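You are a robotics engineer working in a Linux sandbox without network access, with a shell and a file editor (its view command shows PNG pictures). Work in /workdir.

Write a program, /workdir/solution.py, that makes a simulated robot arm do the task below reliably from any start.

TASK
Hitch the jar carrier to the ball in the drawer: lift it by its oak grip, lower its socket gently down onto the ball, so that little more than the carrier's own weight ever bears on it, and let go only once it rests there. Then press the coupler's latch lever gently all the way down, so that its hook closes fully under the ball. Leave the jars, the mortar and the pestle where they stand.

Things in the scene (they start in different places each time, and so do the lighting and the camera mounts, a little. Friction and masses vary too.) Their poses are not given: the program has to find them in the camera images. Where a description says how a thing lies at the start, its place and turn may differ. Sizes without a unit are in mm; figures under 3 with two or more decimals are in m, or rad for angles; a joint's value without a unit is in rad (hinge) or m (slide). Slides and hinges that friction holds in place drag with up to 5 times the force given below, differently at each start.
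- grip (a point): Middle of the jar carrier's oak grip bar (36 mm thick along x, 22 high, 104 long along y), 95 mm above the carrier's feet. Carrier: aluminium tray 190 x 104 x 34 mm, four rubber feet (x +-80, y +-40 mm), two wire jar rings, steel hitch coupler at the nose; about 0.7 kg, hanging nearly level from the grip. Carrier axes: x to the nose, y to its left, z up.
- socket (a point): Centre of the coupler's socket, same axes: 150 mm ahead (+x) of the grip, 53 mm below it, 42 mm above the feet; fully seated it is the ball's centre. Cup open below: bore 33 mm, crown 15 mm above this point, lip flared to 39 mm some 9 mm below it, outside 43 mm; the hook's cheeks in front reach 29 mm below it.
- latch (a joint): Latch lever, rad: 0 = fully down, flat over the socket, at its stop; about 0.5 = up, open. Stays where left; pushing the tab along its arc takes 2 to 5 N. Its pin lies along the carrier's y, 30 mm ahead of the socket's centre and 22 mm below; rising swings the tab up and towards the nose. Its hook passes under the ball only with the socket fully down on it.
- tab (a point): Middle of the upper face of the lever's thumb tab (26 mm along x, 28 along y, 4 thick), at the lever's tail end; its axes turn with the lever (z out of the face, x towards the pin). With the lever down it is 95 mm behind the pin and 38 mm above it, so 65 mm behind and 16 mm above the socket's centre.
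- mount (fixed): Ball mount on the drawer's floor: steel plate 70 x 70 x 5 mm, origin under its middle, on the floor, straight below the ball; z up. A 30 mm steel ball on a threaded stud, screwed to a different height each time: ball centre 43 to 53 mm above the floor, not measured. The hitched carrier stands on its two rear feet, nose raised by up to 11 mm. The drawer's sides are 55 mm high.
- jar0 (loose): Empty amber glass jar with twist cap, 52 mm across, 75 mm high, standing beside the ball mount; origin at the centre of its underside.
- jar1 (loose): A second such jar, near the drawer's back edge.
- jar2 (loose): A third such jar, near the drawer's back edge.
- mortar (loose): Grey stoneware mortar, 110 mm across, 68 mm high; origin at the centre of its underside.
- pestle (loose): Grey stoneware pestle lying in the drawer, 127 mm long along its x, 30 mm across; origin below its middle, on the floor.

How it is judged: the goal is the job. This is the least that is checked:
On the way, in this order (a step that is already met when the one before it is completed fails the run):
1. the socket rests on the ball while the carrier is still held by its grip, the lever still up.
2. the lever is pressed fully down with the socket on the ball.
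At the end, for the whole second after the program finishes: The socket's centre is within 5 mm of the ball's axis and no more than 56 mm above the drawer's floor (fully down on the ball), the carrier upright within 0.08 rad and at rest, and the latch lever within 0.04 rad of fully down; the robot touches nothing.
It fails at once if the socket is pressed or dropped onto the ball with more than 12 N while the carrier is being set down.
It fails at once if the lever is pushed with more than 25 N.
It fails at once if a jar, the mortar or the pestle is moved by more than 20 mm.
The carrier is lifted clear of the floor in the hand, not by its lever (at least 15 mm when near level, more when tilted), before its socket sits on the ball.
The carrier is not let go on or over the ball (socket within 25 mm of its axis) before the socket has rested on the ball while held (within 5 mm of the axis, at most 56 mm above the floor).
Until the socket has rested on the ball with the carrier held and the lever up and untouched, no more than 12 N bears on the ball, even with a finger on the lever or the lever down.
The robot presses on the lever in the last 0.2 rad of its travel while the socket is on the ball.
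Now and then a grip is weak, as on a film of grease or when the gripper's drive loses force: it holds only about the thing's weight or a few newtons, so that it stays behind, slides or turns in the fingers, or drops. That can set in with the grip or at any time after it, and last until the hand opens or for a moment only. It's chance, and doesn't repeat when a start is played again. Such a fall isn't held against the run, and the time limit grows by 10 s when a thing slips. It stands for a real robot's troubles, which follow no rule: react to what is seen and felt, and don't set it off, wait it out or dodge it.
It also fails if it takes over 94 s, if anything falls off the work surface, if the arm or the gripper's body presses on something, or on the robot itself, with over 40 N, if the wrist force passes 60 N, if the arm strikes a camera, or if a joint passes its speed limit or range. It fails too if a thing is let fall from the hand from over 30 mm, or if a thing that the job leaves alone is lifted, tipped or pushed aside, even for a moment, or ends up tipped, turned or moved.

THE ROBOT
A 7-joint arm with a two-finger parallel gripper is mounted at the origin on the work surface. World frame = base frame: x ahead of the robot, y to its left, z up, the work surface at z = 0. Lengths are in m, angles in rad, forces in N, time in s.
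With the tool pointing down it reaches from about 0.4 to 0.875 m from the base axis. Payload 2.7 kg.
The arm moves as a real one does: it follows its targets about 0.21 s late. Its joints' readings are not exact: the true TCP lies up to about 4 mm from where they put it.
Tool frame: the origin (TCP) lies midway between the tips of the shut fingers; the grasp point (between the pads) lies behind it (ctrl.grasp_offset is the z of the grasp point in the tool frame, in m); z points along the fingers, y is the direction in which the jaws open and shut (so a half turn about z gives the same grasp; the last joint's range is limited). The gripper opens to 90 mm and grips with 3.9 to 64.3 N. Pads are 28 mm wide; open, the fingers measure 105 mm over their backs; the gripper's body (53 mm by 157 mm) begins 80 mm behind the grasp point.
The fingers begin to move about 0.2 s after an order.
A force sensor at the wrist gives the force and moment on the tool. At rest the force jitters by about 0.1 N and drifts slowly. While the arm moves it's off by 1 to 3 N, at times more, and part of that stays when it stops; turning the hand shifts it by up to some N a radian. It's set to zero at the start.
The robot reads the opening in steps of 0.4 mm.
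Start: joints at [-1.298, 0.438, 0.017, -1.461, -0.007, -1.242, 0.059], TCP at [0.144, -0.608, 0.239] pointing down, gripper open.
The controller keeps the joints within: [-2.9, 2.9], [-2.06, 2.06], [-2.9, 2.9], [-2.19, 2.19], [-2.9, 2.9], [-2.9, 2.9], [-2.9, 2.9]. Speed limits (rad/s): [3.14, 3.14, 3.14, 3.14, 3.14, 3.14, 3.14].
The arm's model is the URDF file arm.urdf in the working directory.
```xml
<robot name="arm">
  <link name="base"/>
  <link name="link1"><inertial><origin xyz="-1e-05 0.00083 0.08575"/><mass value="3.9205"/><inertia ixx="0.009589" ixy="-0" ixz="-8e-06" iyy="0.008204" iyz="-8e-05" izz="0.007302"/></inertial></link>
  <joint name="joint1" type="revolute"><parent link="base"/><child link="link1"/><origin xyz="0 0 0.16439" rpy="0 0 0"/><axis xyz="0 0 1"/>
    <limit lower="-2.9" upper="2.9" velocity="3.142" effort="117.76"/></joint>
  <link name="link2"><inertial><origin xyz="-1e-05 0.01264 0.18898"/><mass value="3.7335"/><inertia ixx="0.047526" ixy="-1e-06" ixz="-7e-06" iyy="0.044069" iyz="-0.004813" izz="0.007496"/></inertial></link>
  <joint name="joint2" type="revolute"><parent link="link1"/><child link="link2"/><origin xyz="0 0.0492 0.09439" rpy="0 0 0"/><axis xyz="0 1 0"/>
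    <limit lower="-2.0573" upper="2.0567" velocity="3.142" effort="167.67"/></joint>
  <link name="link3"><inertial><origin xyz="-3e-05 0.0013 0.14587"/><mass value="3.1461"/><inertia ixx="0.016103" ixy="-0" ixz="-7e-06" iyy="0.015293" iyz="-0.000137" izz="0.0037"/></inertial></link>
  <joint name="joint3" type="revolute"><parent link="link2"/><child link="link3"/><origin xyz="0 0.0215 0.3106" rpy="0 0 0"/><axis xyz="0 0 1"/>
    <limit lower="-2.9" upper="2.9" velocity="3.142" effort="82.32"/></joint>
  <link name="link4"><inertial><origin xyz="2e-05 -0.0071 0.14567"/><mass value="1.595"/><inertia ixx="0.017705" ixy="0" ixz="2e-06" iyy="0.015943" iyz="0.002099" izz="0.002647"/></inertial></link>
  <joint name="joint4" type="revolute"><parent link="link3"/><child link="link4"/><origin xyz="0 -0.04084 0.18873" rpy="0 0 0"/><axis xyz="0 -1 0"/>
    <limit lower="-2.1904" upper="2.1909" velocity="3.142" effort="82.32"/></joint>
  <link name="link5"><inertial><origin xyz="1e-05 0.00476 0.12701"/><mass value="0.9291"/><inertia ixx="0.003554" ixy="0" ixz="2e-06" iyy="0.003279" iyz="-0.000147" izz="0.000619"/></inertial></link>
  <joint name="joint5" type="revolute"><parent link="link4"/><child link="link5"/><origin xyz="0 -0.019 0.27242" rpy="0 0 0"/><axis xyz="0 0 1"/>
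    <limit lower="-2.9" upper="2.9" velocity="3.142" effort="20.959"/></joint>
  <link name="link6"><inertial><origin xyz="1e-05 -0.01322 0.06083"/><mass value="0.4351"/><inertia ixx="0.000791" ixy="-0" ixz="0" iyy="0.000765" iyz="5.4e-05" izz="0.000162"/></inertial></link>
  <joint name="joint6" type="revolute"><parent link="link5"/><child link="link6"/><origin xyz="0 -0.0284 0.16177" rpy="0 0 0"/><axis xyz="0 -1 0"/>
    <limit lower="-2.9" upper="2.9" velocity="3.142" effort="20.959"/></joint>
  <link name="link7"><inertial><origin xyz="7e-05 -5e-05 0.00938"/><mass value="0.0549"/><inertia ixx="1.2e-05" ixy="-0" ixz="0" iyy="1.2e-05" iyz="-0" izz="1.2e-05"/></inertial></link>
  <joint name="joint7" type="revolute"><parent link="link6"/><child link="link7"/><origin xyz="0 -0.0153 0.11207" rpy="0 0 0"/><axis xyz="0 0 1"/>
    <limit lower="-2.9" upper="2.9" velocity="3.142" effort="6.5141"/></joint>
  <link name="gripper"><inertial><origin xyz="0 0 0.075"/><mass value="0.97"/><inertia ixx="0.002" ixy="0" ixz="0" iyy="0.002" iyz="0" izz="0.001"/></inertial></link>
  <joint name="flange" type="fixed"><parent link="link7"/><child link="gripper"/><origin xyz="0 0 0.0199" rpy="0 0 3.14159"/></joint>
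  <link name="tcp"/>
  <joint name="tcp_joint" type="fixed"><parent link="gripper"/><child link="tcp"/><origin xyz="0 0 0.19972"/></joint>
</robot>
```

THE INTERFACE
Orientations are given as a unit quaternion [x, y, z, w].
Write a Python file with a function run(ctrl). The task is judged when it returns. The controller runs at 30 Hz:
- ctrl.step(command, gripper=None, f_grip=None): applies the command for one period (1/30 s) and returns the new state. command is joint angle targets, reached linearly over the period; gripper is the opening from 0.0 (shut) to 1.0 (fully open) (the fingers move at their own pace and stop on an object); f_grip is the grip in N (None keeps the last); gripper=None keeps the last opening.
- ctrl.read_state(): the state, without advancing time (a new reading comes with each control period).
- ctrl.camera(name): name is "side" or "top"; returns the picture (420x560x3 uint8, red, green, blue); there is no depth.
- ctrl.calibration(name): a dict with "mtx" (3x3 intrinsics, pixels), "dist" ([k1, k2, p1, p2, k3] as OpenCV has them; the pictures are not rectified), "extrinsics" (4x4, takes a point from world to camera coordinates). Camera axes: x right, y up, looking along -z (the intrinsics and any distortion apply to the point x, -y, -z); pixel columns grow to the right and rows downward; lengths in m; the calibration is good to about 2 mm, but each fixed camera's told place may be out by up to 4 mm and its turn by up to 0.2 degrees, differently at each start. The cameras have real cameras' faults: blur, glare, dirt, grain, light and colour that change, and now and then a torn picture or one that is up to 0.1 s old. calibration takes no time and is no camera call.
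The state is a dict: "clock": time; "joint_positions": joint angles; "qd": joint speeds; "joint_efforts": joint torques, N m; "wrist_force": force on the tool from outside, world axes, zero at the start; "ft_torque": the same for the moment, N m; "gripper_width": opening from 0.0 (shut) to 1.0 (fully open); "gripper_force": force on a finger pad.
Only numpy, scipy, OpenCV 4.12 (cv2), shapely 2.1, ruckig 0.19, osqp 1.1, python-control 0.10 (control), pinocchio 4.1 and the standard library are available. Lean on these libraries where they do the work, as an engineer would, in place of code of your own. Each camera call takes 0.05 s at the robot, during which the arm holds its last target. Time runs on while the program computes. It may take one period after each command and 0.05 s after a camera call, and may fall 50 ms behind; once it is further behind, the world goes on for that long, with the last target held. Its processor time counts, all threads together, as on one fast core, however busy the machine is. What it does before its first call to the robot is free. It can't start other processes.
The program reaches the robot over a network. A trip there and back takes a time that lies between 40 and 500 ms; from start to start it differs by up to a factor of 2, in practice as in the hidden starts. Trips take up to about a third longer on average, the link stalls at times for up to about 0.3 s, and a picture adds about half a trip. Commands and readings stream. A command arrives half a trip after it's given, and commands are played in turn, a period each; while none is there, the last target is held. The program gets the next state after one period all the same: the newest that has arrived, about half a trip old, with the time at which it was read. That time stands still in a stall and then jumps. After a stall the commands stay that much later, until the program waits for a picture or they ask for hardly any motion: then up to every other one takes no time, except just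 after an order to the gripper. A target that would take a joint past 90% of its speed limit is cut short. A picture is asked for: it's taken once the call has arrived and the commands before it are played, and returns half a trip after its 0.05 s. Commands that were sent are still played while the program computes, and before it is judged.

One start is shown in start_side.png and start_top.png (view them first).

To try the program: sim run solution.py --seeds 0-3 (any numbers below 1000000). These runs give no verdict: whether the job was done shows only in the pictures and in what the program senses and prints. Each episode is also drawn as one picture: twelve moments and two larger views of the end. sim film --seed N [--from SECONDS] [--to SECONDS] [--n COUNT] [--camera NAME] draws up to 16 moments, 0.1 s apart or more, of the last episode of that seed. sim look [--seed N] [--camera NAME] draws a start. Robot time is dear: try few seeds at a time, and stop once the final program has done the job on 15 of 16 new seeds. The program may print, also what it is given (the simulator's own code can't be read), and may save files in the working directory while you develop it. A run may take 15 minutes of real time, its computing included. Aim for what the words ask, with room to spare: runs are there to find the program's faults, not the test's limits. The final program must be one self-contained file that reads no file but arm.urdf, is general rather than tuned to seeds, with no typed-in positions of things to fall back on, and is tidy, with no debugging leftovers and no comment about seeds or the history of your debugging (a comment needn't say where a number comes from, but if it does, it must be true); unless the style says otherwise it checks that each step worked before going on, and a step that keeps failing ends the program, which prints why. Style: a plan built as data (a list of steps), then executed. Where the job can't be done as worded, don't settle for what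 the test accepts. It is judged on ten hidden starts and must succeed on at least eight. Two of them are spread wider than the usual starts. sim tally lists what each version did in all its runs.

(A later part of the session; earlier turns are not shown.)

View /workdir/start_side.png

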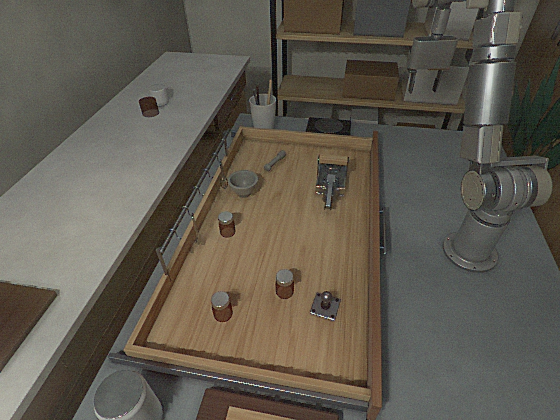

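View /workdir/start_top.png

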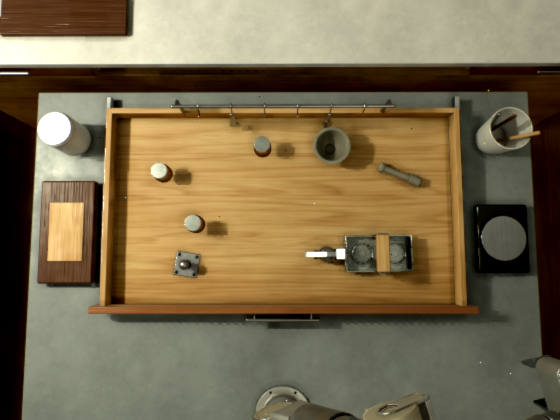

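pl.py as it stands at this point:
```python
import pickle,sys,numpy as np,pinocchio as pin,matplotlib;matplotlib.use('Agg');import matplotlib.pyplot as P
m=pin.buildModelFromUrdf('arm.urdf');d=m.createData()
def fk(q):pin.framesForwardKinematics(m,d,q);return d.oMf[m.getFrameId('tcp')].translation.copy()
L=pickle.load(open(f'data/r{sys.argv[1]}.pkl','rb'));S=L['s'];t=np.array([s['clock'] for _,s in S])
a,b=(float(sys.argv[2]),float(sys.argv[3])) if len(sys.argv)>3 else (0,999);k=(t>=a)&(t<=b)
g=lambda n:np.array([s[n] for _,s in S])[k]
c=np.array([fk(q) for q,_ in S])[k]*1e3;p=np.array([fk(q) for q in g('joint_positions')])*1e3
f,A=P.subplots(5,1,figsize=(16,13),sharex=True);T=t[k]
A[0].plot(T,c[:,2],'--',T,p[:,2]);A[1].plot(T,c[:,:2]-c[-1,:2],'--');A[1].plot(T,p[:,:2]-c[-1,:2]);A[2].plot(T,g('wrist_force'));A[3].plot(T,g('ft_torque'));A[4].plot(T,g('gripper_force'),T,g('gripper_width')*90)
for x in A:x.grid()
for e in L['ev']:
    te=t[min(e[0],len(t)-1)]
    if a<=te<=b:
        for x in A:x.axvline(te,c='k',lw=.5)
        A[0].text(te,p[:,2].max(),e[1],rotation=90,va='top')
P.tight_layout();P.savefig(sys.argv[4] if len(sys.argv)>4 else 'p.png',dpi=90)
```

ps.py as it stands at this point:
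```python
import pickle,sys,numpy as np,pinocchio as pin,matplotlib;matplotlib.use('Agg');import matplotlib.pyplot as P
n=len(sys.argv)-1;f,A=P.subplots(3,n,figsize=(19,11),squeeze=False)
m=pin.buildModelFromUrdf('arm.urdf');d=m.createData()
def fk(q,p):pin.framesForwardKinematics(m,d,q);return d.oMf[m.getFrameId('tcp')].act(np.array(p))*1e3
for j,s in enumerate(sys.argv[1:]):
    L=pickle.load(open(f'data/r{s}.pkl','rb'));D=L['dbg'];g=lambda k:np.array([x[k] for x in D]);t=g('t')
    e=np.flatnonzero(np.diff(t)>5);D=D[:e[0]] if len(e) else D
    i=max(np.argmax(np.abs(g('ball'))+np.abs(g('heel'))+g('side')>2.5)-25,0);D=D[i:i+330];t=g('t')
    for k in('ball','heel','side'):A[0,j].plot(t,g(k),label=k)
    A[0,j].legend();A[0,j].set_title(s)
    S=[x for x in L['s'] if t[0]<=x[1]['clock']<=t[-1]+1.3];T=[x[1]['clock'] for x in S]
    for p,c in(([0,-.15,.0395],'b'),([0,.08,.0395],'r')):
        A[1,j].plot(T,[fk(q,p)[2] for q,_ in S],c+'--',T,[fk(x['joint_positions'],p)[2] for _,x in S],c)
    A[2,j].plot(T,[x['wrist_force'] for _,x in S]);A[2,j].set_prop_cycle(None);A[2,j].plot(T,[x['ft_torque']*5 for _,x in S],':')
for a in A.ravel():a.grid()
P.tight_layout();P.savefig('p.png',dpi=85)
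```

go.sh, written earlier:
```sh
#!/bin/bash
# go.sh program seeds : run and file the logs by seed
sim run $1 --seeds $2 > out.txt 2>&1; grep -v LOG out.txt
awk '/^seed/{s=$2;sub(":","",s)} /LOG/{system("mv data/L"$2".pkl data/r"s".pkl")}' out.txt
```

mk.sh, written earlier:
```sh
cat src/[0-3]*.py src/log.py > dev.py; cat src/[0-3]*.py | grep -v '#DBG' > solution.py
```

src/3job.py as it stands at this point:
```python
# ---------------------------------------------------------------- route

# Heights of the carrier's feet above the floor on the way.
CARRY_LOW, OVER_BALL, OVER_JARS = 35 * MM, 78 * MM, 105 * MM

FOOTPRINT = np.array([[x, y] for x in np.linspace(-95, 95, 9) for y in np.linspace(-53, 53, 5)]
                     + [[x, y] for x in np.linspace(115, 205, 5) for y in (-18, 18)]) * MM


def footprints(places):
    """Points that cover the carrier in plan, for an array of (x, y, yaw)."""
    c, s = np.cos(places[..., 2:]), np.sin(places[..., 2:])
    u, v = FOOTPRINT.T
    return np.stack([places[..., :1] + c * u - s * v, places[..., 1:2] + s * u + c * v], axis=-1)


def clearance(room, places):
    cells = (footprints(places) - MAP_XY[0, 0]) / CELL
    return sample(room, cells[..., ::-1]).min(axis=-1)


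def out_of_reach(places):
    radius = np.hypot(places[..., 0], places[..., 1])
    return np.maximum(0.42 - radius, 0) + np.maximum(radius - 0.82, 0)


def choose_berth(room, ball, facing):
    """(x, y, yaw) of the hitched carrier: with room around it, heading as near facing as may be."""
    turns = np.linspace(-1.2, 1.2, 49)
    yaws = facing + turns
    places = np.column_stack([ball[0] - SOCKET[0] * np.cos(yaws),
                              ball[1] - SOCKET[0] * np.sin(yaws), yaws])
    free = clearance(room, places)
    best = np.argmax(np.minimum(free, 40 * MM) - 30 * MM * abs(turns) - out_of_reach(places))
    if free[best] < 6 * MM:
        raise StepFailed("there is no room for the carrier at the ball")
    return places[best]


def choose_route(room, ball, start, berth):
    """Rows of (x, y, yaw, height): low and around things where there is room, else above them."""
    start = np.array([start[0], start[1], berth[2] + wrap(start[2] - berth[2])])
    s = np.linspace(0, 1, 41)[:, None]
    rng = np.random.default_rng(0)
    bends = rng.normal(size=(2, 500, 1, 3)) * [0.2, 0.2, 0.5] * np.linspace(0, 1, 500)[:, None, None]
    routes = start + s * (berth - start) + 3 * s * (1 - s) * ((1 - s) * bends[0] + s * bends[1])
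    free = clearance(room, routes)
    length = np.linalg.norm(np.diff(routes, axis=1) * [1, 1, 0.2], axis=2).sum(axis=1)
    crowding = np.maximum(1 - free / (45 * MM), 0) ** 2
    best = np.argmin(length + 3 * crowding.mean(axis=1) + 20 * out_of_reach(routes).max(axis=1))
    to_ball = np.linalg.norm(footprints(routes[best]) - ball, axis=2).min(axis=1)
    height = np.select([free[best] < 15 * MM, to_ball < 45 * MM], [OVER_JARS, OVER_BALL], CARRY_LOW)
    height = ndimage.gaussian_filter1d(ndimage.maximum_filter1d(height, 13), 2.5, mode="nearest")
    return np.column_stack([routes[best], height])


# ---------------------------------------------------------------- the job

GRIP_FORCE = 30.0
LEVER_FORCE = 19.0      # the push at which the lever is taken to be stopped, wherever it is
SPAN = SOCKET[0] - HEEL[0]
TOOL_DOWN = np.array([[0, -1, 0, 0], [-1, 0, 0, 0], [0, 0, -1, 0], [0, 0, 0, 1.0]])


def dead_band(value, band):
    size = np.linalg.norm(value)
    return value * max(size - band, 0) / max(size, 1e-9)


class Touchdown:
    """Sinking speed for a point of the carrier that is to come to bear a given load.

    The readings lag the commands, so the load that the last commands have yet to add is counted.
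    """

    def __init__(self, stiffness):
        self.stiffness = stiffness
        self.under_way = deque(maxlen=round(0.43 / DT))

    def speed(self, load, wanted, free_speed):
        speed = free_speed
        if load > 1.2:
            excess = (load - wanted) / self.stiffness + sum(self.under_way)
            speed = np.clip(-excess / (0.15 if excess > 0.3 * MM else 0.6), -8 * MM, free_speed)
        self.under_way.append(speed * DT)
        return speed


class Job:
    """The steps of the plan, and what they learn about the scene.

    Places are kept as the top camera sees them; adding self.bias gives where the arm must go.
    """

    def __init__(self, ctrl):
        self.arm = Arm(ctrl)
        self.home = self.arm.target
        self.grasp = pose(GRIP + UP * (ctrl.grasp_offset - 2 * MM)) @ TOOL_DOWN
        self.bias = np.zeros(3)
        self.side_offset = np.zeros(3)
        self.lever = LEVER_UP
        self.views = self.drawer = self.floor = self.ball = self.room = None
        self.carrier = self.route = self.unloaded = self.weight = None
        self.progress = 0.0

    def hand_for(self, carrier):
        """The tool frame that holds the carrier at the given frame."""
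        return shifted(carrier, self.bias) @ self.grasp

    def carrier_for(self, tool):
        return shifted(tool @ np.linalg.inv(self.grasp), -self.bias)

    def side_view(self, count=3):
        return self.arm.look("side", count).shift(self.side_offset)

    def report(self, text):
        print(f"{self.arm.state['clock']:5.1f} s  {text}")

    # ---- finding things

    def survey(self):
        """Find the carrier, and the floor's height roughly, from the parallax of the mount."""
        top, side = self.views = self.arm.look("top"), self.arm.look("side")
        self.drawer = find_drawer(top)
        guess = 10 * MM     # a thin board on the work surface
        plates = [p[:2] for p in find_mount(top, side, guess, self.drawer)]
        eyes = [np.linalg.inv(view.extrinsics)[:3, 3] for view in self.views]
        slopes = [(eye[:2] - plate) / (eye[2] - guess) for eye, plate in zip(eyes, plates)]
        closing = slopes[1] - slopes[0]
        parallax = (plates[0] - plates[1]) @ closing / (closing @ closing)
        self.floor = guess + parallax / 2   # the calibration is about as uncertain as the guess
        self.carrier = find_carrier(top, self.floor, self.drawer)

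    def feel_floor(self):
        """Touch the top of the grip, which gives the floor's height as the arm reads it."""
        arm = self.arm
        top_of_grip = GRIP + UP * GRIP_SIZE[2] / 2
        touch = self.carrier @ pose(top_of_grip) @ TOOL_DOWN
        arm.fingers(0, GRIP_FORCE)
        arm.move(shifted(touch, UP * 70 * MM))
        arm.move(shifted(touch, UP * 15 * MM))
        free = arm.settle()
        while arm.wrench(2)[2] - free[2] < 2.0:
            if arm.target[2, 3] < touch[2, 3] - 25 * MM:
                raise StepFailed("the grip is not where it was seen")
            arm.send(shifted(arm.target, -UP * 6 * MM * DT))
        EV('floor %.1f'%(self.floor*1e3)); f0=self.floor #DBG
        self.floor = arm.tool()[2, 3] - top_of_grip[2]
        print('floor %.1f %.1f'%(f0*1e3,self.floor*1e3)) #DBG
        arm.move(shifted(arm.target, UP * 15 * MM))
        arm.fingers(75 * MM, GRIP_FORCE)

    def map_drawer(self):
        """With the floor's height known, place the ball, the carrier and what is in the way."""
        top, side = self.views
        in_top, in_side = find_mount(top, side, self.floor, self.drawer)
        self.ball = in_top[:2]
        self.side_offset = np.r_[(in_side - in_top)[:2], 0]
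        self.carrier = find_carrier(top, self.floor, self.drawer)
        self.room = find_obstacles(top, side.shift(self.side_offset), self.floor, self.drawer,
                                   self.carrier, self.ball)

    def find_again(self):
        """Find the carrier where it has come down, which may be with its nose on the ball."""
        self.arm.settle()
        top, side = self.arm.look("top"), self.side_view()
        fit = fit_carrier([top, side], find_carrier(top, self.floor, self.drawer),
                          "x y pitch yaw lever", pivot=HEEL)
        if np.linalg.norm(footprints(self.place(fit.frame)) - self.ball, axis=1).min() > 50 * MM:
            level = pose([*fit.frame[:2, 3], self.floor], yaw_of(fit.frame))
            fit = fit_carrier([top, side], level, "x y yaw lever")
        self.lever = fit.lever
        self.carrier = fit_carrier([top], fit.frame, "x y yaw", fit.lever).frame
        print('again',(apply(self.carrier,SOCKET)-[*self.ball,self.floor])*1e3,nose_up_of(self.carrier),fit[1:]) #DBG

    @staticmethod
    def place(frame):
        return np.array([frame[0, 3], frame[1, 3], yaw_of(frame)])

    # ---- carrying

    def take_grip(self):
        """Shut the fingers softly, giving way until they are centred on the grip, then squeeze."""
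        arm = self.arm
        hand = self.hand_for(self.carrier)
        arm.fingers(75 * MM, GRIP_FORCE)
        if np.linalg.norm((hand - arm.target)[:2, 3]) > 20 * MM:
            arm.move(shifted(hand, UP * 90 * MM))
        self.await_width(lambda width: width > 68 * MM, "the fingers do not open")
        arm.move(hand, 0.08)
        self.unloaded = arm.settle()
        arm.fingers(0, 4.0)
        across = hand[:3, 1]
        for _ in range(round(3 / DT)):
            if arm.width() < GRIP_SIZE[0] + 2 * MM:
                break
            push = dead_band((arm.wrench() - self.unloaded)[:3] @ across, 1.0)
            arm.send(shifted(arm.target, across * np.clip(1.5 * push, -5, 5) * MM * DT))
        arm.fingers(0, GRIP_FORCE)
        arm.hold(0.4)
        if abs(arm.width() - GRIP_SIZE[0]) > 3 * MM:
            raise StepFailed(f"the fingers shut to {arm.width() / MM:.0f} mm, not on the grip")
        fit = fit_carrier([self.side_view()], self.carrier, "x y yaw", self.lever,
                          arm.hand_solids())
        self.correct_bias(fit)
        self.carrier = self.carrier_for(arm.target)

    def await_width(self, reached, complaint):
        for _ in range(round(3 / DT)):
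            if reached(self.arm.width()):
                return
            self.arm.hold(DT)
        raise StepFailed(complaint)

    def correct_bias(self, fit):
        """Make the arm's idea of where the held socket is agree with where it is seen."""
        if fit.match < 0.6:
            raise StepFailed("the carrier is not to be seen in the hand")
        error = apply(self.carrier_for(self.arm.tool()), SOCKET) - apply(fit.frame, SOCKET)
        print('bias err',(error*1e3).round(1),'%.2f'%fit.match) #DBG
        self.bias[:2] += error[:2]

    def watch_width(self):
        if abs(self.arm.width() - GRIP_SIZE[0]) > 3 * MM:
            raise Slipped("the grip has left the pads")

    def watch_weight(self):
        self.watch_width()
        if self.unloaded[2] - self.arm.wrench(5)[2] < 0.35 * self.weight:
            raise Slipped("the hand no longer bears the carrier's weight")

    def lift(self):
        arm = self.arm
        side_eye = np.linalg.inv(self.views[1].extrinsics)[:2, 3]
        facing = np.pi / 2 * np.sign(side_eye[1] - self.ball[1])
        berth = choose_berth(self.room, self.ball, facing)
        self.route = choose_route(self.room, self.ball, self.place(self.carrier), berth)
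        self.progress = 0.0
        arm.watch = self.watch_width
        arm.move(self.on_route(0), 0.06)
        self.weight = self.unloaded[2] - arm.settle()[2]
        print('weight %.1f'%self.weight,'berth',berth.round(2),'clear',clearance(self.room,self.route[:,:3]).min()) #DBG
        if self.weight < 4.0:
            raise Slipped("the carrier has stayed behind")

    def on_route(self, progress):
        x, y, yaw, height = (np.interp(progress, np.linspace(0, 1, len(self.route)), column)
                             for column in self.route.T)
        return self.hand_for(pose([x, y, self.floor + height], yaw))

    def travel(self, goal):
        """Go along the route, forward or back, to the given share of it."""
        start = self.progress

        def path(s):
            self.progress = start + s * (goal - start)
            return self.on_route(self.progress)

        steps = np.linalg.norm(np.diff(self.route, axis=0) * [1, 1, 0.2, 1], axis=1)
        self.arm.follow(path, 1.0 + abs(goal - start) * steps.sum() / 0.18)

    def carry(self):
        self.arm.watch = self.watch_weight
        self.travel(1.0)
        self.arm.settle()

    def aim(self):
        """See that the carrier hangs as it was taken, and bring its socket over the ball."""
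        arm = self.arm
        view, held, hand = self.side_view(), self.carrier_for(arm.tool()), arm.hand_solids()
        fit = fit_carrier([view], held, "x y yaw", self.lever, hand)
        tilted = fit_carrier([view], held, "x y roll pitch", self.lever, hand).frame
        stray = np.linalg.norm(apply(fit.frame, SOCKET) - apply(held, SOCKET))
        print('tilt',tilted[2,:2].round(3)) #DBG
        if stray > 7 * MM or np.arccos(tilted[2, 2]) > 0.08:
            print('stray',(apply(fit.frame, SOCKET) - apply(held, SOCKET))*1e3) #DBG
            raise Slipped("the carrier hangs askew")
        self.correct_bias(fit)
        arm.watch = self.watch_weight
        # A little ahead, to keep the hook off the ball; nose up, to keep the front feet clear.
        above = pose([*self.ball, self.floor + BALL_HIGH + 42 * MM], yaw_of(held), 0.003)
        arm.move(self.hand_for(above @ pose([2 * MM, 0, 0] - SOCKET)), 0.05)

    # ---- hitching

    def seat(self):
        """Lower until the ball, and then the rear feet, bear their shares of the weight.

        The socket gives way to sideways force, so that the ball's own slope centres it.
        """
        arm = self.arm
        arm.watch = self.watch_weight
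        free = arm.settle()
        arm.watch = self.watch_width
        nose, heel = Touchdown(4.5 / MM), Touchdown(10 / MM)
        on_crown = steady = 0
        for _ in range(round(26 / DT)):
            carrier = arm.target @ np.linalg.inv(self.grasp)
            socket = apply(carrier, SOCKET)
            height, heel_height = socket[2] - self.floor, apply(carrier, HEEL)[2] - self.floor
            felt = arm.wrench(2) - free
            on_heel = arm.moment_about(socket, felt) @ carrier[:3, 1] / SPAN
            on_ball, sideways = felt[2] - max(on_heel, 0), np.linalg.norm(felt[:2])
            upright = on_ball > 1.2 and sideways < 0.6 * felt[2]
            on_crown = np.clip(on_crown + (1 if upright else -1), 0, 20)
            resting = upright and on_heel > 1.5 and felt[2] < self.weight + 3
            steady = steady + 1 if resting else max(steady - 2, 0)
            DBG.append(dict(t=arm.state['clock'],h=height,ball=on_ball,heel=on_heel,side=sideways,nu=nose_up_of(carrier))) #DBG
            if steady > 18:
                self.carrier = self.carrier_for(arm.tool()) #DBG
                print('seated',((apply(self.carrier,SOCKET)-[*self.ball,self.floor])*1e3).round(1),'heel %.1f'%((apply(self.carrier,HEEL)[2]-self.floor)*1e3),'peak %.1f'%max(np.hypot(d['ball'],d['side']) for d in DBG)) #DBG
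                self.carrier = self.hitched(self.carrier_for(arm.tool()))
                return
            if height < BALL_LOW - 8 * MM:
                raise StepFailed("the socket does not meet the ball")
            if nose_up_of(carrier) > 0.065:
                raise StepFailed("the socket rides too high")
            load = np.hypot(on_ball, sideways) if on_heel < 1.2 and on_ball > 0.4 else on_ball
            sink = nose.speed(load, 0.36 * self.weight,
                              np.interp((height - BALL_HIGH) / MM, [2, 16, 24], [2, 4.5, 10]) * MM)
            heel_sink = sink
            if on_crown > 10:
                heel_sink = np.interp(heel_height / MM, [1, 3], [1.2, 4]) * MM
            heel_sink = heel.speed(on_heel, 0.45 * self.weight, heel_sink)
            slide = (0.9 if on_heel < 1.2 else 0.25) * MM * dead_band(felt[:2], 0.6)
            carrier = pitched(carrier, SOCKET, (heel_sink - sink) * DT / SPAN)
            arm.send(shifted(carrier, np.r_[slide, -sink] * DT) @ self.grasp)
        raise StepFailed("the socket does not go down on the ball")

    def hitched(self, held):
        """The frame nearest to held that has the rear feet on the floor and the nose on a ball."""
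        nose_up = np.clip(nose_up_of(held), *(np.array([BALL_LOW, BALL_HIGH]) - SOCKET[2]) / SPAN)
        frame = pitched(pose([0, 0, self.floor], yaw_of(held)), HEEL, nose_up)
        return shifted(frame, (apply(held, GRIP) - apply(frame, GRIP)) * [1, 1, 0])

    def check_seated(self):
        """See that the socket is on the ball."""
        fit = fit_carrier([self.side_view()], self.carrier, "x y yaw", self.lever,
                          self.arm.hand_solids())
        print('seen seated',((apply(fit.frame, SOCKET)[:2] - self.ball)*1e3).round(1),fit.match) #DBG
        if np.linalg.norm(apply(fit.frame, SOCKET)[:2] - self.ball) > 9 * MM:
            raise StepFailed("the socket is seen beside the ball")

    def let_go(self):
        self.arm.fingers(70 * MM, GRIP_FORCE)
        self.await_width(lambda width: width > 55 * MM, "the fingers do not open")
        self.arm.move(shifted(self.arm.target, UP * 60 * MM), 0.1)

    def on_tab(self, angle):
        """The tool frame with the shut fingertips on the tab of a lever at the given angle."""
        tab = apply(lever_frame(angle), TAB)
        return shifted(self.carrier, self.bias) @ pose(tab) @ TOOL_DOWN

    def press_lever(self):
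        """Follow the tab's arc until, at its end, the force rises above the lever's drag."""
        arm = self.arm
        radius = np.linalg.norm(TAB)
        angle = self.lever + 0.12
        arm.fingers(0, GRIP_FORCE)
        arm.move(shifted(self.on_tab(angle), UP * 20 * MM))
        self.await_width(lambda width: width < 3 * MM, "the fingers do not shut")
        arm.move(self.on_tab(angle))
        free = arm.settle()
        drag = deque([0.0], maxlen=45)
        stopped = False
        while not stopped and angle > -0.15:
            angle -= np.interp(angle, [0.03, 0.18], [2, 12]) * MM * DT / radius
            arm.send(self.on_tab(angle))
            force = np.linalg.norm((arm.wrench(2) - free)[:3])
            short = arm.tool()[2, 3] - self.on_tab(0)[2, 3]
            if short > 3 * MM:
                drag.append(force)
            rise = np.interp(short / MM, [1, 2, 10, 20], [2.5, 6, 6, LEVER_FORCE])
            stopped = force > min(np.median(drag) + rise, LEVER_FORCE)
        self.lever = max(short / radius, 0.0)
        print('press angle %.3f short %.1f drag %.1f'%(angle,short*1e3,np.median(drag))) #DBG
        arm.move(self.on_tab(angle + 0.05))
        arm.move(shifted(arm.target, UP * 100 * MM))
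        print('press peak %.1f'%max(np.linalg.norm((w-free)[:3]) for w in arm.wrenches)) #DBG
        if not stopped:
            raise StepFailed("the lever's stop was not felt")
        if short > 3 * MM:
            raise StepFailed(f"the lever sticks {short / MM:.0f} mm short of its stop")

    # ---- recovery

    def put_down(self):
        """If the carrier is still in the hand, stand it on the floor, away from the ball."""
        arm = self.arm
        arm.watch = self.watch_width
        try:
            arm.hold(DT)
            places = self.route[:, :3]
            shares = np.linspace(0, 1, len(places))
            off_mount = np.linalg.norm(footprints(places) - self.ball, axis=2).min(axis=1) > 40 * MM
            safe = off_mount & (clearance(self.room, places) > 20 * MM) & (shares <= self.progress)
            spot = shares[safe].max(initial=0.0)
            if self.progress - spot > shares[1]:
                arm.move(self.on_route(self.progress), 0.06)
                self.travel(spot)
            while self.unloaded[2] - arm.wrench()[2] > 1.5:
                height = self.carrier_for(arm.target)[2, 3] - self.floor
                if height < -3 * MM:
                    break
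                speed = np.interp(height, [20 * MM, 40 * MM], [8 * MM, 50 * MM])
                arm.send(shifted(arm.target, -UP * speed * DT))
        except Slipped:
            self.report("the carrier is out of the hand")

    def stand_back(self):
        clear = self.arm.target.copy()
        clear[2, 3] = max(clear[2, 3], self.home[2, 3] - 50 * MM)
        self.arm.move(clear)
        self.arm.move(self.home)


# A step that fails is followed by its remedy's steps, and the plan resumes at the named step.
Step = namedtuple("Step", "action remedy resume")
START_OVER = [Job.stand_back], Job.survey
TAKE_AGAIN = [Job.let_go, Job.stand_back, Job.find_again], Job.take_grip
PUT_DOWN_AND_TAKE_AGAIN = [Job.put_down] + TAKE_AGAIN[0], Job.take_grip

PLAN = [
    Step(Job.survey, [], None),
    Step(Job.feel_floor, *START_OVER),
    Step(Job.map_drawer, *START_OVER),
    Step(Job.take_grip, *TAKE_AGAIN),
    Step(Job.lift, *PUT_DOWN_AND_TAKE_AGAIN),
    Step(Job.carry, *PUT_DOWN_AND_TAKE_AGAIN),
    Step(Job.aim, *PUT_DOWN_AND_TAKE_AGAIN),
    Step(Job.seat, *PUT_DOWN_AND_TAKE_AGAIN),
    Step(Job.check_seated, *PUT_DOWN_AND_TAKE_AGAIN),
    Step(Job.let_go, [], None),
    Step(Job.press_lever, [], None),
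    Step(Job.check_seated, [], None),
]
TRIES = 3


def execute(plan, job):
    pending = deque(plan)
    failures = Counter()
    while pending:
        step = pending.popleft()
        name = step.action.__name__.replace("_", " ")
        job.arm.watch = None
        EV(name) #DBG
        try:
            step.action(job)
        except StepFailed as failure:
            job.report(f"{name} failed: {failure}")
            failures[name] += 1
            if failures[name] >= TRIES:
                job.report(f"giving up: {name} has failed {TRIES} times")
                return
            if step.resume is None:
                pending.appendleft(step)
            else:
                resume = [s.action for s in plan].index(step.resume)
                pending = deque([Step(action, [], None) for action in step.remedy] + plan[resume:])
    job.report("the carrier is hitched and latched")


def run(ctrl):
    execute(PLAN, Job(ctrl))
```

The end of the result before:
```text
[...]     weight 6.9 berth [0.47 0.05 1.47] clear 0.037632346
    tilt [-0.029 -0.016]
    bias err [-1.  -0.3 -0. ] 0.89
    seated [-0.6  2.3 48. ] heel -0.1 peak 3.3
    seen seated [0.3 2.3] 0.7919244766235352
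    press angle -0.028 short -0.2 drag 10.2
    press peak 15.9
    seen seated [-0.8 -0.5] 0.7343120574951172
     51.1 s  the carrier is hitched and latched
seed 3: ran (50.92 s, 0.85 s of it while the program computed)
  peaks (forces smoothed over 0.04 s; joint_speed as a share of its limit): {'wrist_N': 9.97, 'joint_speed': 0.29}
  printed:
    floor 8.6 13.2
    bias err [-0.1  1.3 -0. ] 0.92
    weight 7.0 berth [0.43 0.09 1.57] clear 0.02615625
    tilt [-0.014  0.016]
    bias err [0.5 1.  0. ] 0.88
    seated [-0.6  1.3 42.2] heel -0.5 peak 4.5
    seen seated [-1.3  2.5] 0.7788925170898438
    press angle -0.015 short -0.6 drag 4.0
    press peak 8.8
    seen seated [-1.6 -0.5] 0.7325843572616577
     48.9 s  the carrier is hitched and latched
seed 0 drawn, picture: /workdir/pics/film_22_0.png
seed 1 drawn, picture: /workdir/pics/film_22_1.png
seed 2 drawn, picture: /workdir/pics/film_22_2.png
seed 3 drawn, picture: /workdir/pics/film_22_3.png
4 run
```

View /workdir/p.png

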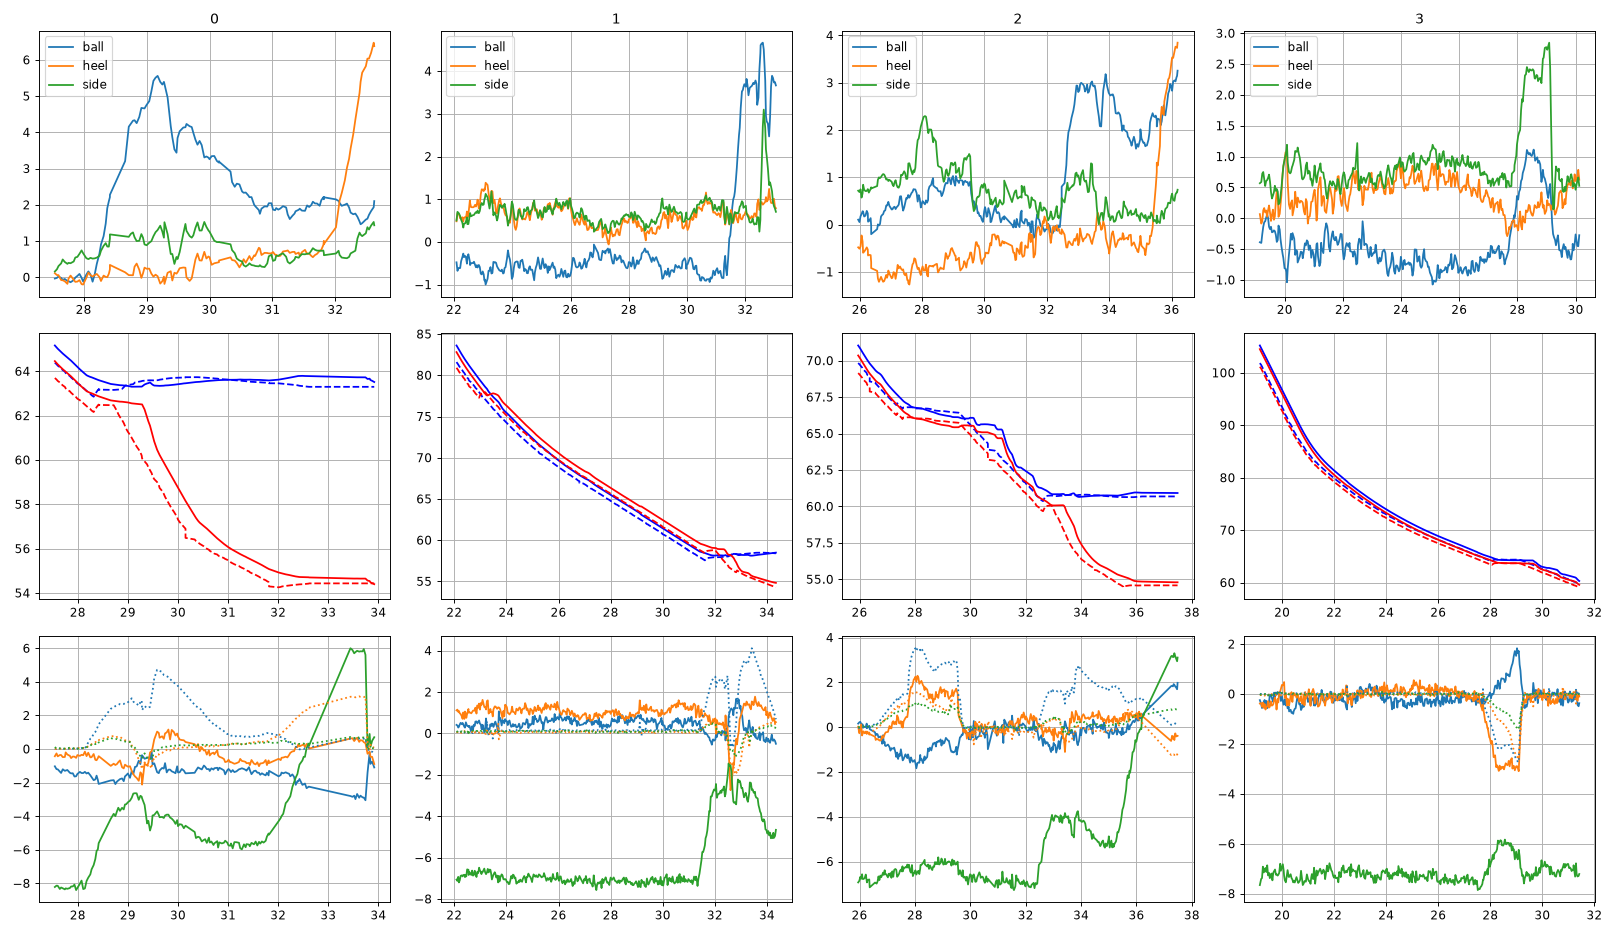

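```bash
cd /workdir; python pl.py 1 31 46; python pl.py 1 72 88 z.png
```

View /workdir/p.png

View /workdir/z.png

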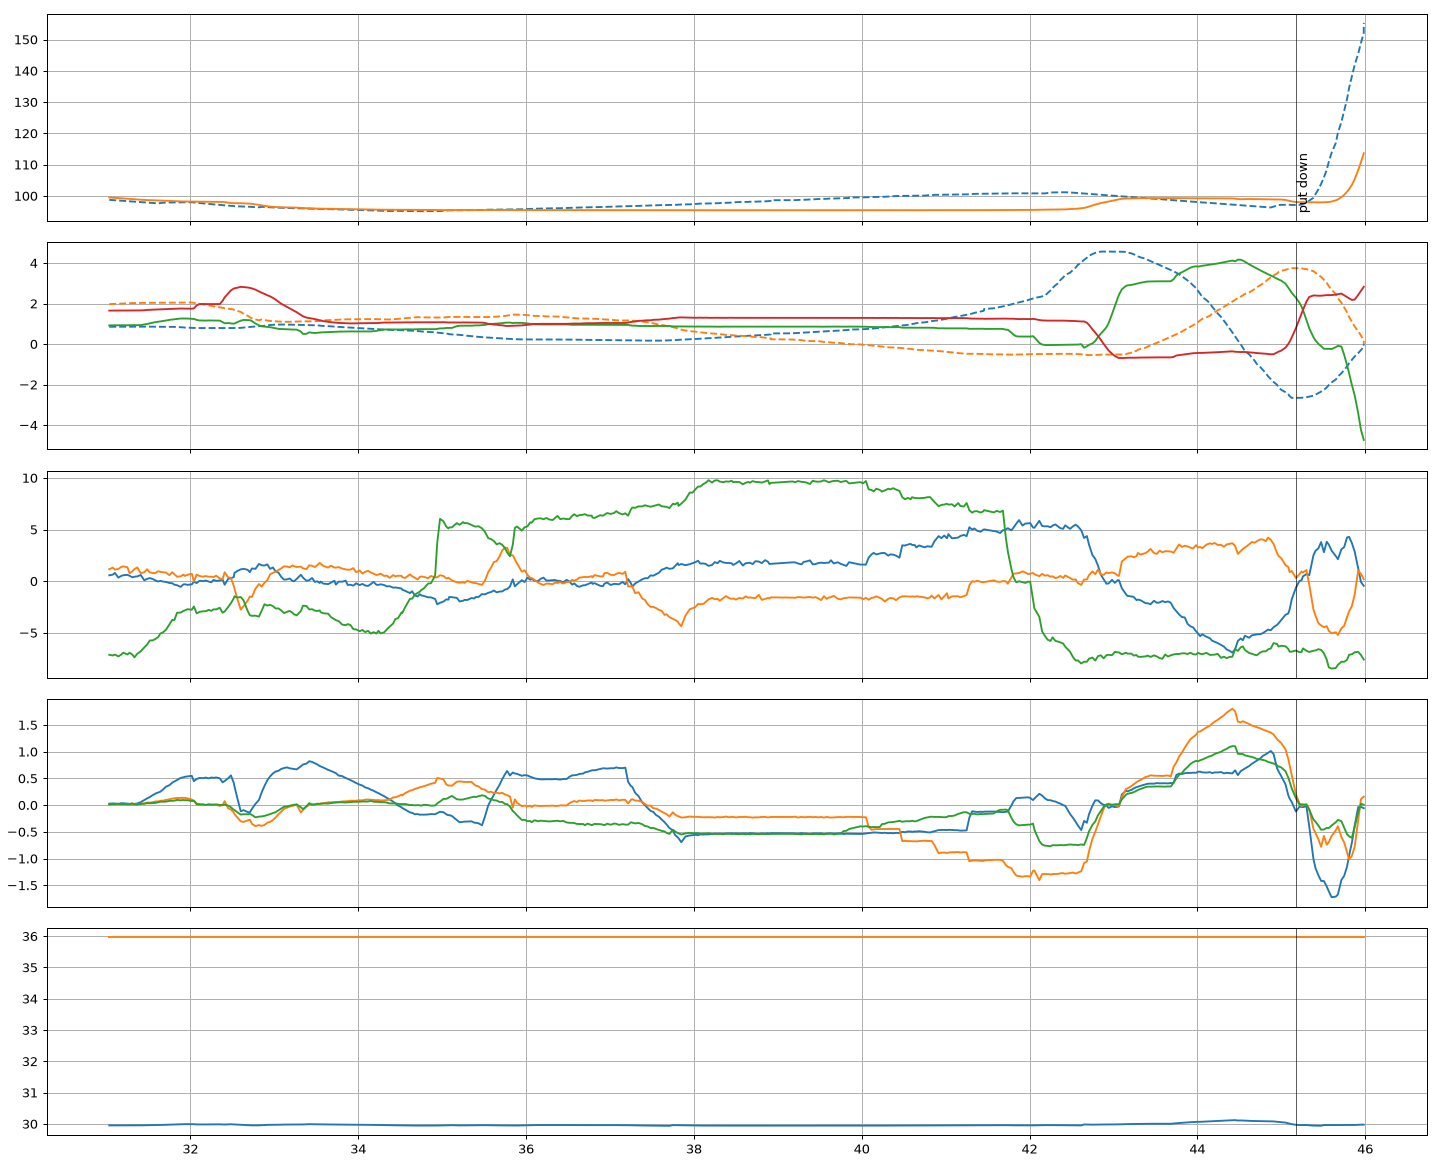

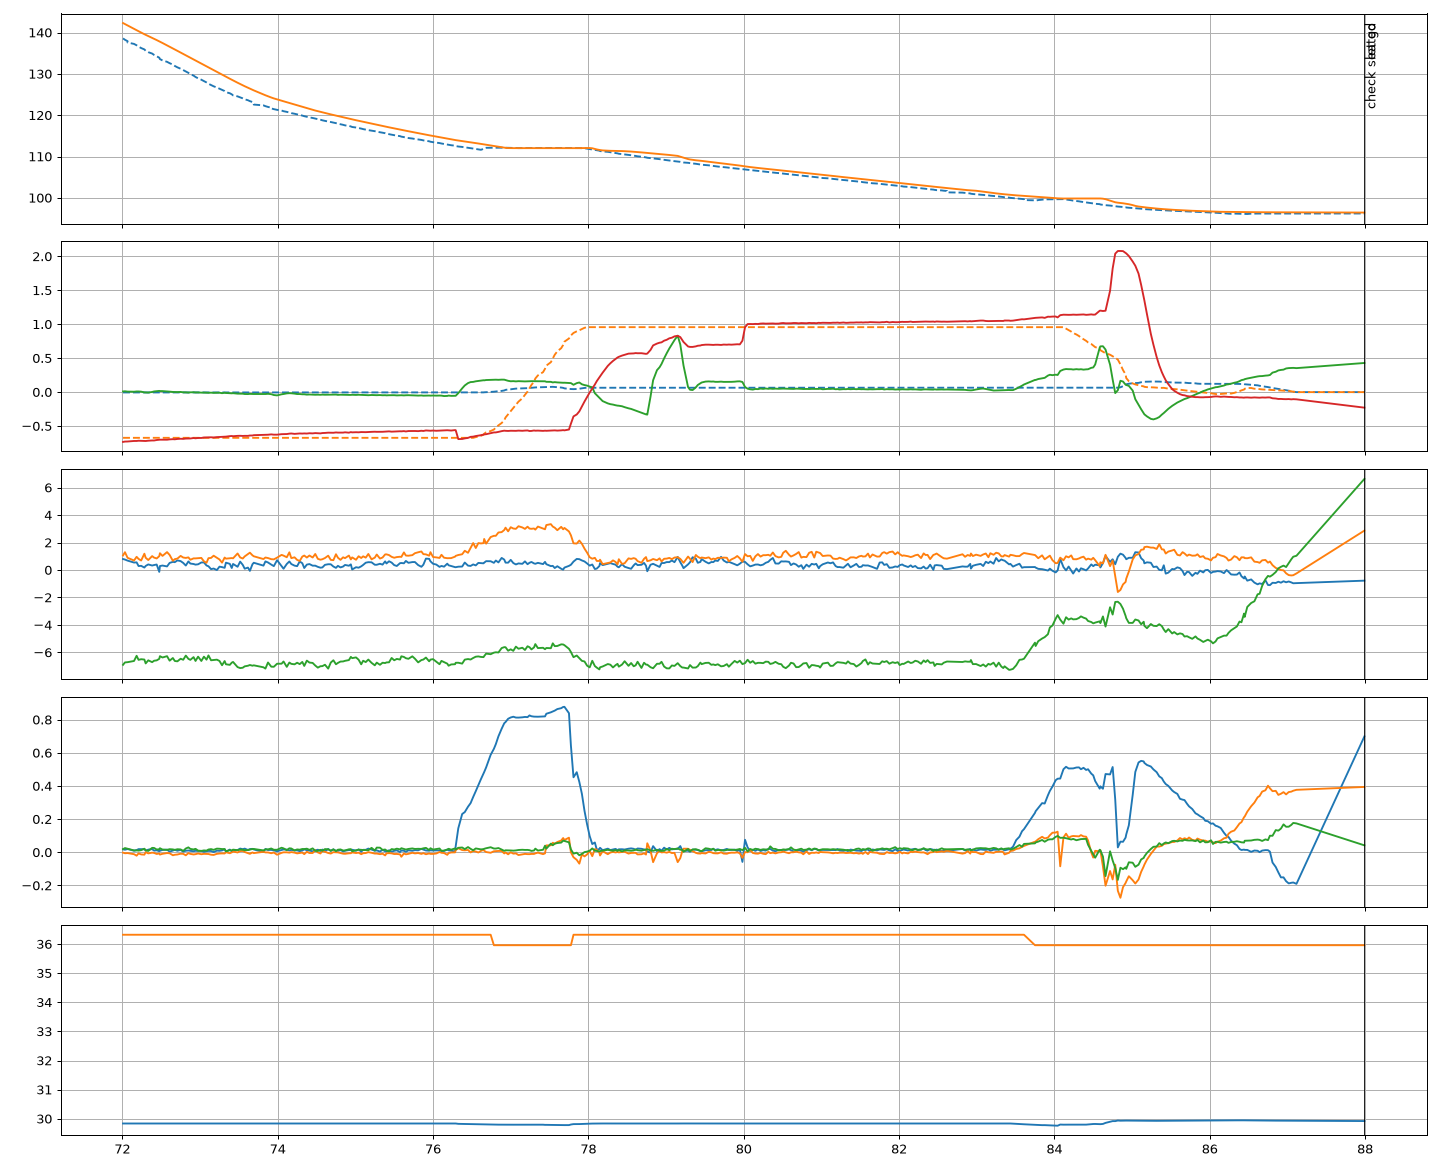

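```bash
cd /workdir; python - <<'E'
s=open('src/3job.py').read()
def cut(a,b,new):
    global s
    i=s.index(a);j=s.index(b,i);s=s[:i]+new+s[j:]
cut('class Touchdown:','class Job:','')
cut('    def seat(self)','    def hitched','''    def supports(self, periods):
        """What bears on the held carrier: the whole wrench, and the lift at the ball and heel."""
        felt = self.arm.wrench(periods) - self.hanging
        carrier = self.arm.target @ np.linalg.inv(self.grasp)
        moment = self.arm.moment_about(apply(carrier, SOCKET), felt)
        on_heel = max(moment @ carrier[:3, 1] / SPAN, 0.0)
        return felt, felt[2] - on_heel, on_heel

    def height_of(self, point):
        """Height above the floor of a point of the held carrier."""
        return apply(self.carrier_for(self.arm.tool()), point)[2] - self.floor

    def lower(self, nose_speed, heel_speed, slide=(0, 0)):
        """For one period, sink the socket and the rear feet each at its own speed."""
        carrier = pitched(self.carrier_for(self.arm.target), SOCKET,
                          (heel_speed - nose_speed) * DT / SPAN)
        self.arm.send(self.hand_for(shifted(carrier, np.r_[slide, -nose_speed] * DT)))

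    def seat(self):
        """Lower until the ball bears its share of the weight, squarely from below.

        The socket gives way to sideways force, so that the ball's own slope centres it.
        """
        arm = self.arm
        arm.watch = self.watch_weight
        self.hanging = arm.settle()
        arm.watch = self.watch_width
        share = self.weight * -HEEL[0] / SPAN
        under_way = deque(maxlen=round(LOOP_DELAY / DT))   # travel that no reading shows yet
        on_crown = 0
        for _ in range(round(24 / DT)):
            felt, on_ball, on_heel = self.supports(2)
            sideways, height = np.linalg.norm(felt[:2]), self.height_of(SOCKET)
            DBG.append(dict(t=arm.state['clock'],h=height,ball=on_ball,heel=on_heel,side=sideways)) #DBG
            if np.linalg.norm(felt[3:]) < 0.08 and np.linalg.norm(felt[:3]) < 2.0:
                self.hanging[:3] += felt[:3] * DT   # a force with no moment is the sensor's drift
            if self.supports(6)[2] > 0.4 * self.weight and self.height_of(HEEL) > 4 * MM:
                raise Slipped("the carrier has slid down to the floor")
            if height < BALL_LOW - 8 * MM:
                raise StepFailed("the socket does not meet the ball")
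            square = on_ball > 1.2 and sideways < 0.7 * felt[2]
            on_crown = max(on_crown + (1 if square else -1), 0)
            if on_crown > (15 if height < BALL_HIGH + 2 * MM else 60):
                return
            sink = np.interp((height - BALL_HIGH) / MM, [3, 18, 28], [2, 4.5, 10]) * MM
            load = np.hypot(on_ball, sideways) if on_heel < 1.2 else on_ball
            if load > 1.2 and (on_ball > 0.4 or load > 4.0):
                excess = (load - share) / STIFFNESS + sum(under_way)
                sink = np.clip(-excess / (0.15 if excess > 0.3 * MM else 0.6), -4 * MM, sink)
            if apply(self.carrier_for(arm.target), SOCKET)[2] - self.floor > height + 1 * MM:
                sink = max(sink, 0.0)   # the joints stick; backing off further would make them jump
            slide = 0.9 * MM * dead_band(felt[:2], 0.6)
            slide *= min(1, 1.8 * MM / max(np.linalg.norm(slide), 1e-9))
            grounded = on_heel > 1.2 and self.height_of(HEEL) < 4 * MM
            under_way.append(sink * DT)
            self.lower(sink, -0.5 * MM if grounded else sink, slide)
        raise StepFailed("the socket does not go down on the ball")

    def ground_heel(self):
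        """Tip the carrier about the ball until its rear feet touch, so that nothing drops."""
        arm = self.arm
        arm.watch = self.watch_width
        while apply(self.carrier_for(arm.target), HEEL)[2] > self.floor - 1 * MM:
            felt, on_ball, on_heel = self.supports(3)
            gap = self.height_of(HEEL)
            DBG.append(dict(t=arm.state['clock'],h=0,ball=on_ball,heel=on_heel,side=np.linalg.norm(felt[:2]))) #DBG
            if on_heel > (1.2 if gap < 1.5 * MM else 3.0):
                break
            if nose_up_of(self.carrier_for(arm.tool())) > 0.062:
                raise StepFailed("the socket rides too high")
            self.lower(0.25 * MM * (self.weight * -HEEL[0] / SPAN - on_ball),
                       np.interp(gap / MM, [1.5, 5], [1.3, 4]) * MM)
        self.carrier = self.carrier_for(arm.tool()) #DBG
        print('%.1f seated'%arm.state['clock'],((apply(self.carrier,SOCKET)-[*self.ball,self.floor])*1e3).round(1),'heel %.1f'%((apply(self.carrier,HEEL)[2]-self.floor)*1e3),'peak %.1f'%max(np.hypot(d['ball'],d['side']) for d in DBG)) #DBG
        self.carrier = self.hitched(self.carrier_for(arm.tool()))

''')
s=s.replace("SPAN = SOCKET[0] - HEEL[0]\n","SPAN = SOCKET[0] - HEEL[0]\nSTIFFNESS = 4.5 / MM    # of the arm and the held carrier, at the socket\nLOOP_DELAY = 0.43       # from a command to the reading that shows its effect\n")
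s=s.replace("self.unloaded = self.weight = None","self.unloaded = self.hanging = self.weight = None")
s=s.replace('''    Step(Job.check_seated, *PUT_DOWN_AND_TAKE_AGAIN),
    Step(Job.let_go, [], None),
''','''    Step(Job.ground_heel, *PUT_DOWN_AND_TAKE_AGAIN),
    Step(Job.let_go, [], None),
    Step(Job.check_seated, *TAKE_AGAIN),
''')
s=s.replace('''            arm.hold(DT)
            places = self''','''            arm.hold(0.3)
            if self.unloaded[2] - arm.wrench(5)[2] < 2.0:
                return
            places = self''')
open('src/3job.py','w').write(s)
E
sh mk.sh; ./go.sh dev.py 4-11 | grep -v drawn; python ps.py 4 5 6 7
```

```text
seed 4: ran (50.55 s, 0.87 s of it while the program computed)
  peaks (forces smoothed over 0.04 s; joint_speed as a share of its limit): {'wrist_N': 15.4, 'joint_speed': 0.34}
  printed:
    floor 8.1 12.6
    bias err [ 1.3 -2.4 -0.2] 0.92
    weight 7.3 berth [0.53 0.16 1.57] clear 0.04660176
    tilt [-0.025  0.002]
    bias err [ 1.1  0.2 -0. ] 0.84
    33.2 seated [-0.2  1.8 48.9] heel 0.2 peak 6.6
    seen seated [0.5 2. ] 0.7615552544593811
    press angle -0.031 short 0.0 drag 10.7
    press peak 15.9
    seen seated [ 1.3 -0.5] 0.7071532607078552
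     48.2 s  the carrier is hitched and latched
seed 5: ran (49.96 s, 0.87 s of it while the program computed)
  peaks (forces smoothed over 0.04 s; joint_speed as a share of its limit): {'wrist_N': 13.94, 'joint_speed': 0.29}
  printed:
    floor 9.6 12.4
    bias err [-0.3 -1.7 -0.2] 0.92
    weight 6.7 berth [0.52 0.   1.57] clear 0.043771364
    tilt [-0.032 -0.033]
    bias err [ 1.7 -0.6 -0. ] 0.91
    33.6 seated [-0.1  2.3 43.6] heel 0.2 peak 4.5
    seen seated [ 0.4 -0.5] 0.7896290421485901
    press angle -0.021 short -0.1 drag 7.8
    press peak 12.6
    seen seated [ 0.6 -4.6] 0.7685697674751282
     47.7 s  the carrier is hitched and latched
seed 6: ran (47.84 s, 0.82 s of it while the program computed)
  peaks (forces smoothed over 0.04 s; joint_speed as a share of its limit): {'wrist_N': 15.0, 'joint_speed': 0.29}
  printed:
    floor 7.7 12.5
    bias err [ 1.   0.9 -0. ] 0.92
    weight 6.3 berth [0.52 0.05 1.57] clear 0.066200145
    tilt [-0.016 -0.027]
    bias err [ 0.7 -0.2 -0. ] 0.89
    31.9 seated [ 0.   2.  52.7] heel 0.4 peak 4.2
    seen seated [1.4 1.3] 0.8038933277130127
    press angle -0.009 short 0.2 drag 4.0
    press peak 8.9
    seen seated [-2.2 -1.4] 0.7455723285675049
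     45.5 s  the carrier is hitched and latched
seed 7: ran (71.69 s, 1.07 s of it while the program computed)
  peaks (forces smoothed over 0.04 s; joint_speed as a share of its limit): {'wrist_N': 11.44, 'joint_speed': 0.4}
  printed:
    floor 8.2 12.9
    bias err [ 3.6 -1.5 -0.1] 0.95
    weight 7.0 berth [0.46 0.14 1.52] clear 0.04164522
    tilt [-0.02  -0.025]
    stray [-6.05547087e-01  8.41167443e+00 -5.24230229e-06]
     17.5 s  aim failed: the carrier hangs askew
    again [  23.42630533 -107.13941154   42.        ] 0.0 (np.float64(0.4850822278933513), np.float64(0.9638525247573853))
    bias err [2.7 2.7 0. ] 0.94
    weight 7.2 berth [0.46 0.14 1.52] clear 0.04164522
    tilt [-0.034 -0.023]
    bias err [-0.9 -1.9  0. ] 0.89
    56.1 seated [ 0.2  1.9 45.5] heel 1.1 peak 3.7
    seen seated [0.4 0.1] 0.8436582684516907
    press angle -0.006 short 0.5 drag 4.6
    press peak 9.7
    seen seated [ 0.1 -1.5] 0.7912101745605469
     69.5 s  the carrier is hitched and latched
seed 8: ran (50.12 s, 0.81 s of it while the program computed)
  peaks (forces smoothed over 0.04 s; joint_speed as a share of its limit): {'wrist_N': 14.72, 'joint_speed': 0.27}
  printed:
    floor 12.3 12.6
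    bias err [ 0.2 -2.3 -0.1] 0.94
    weight 6.8 berth [0.5  0.15 1.57] clear 0.048
    tilt [-0.043 -0.   ]
    bias err [-1.1  0.7 -0. ] 0.84
    33.4 seated [ 0.   1.9 51.4] heel 0.3 peak 4.4
    seen seated [0.2 1.3] 0.7631656527519226
    press angle -0.027 short 0.2 drag 10.4
    press peak 15.2
    seen seated [-0.1 -1.4] 0.682249903678894
     47.8 s  the carrier is hitched and latched
seed 9: ran (48.6 s, 0.78 s of it while the program computed)
  peaks (forces smoothed over 0.04 s; joint_speed as a share of its limit): {'wrist_N': 14.77, 'joint_speed': 0.34}
  printed:
    floor 5.4 12.6
    bias err [ 1.4 -5.9 -0.2] 0.94
    weight 8.1 berth [ 0.58 -0.01  1.07] clear 0.038906254
    tilt [-0.046 -0.035]
    bias err [ 0.5 -3.3  0. ] 0.85
    32.8 seated [-0.3  3.  48.9] heel 0.9 peak 8.4
    seen seated [-1.   0.7] 0.7842086553573608
    press angle 0.000 short 1.6 drag 2.6
    press peak 9.8
    seen seated [-2.   0.4] 0.7760302424430847
     46.2 s  the carrier is hitched and latched
seed 10: ran (50.29 s, 0.85 s of it while the program computed)
  peaks (forces smoothed over 0.04 s; joint_speed as a share of its limit): {'wrist_N': 21.37, 'joint_speed': 0.3}
  printed:
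    floor 6.5 12.2
    bias err [ 0.1 -2.6 -0.1] 0.92
    weight 6.8 berth [0.64 0.1  1.42] clear 0.02409375
    tilt [-0.02  -0.021]
    bias err [ 3.4  0.2 -0. ] 0.86
    32.8 seated [-0.9  2.1 48.6] heel 1.1 peak 6.9
    seen seated [-0.2  1.6] 0.8439657688140869
    press angle -0.032 short 1.1 drag 10.3
    press peak 15.3
    seen seated [-0.6 -0.7] 0.8354779481887817
     47.9 s  the carrier is hitched and latched
seed 11: ran (49.91 s, 0.87 s of it while the program computed)
  peaks (forces smoothed over 0.04 s; joint_speed as a share of its limit): {'wrist_N': 10.52, 'joint_speed': 0.26}
  printed:
    floor 10.5 12.8
    bias err [ 1.8 -3.1 -0.2] 0.95
    weight 7.0 berth [ 0.46 -0.03  1.57] clear 0.041733272
    tilt [-0.036  0.022]
    bias err [ 1.2  1.7 -0. ] 0.90
    34.0 seated [-0.2  2.4 43.2] heel 0.2 peak 4.2
    seen seated [-0.5  1.8] 0.7933629155158997
    press angle -0.010 short 0.1 drag 4.5
    press peak 10.3
    seen seated [-1.2 -3.7] 0.7813104391098022
     47.7 s  the carrier is hitched and latched
8 run
```

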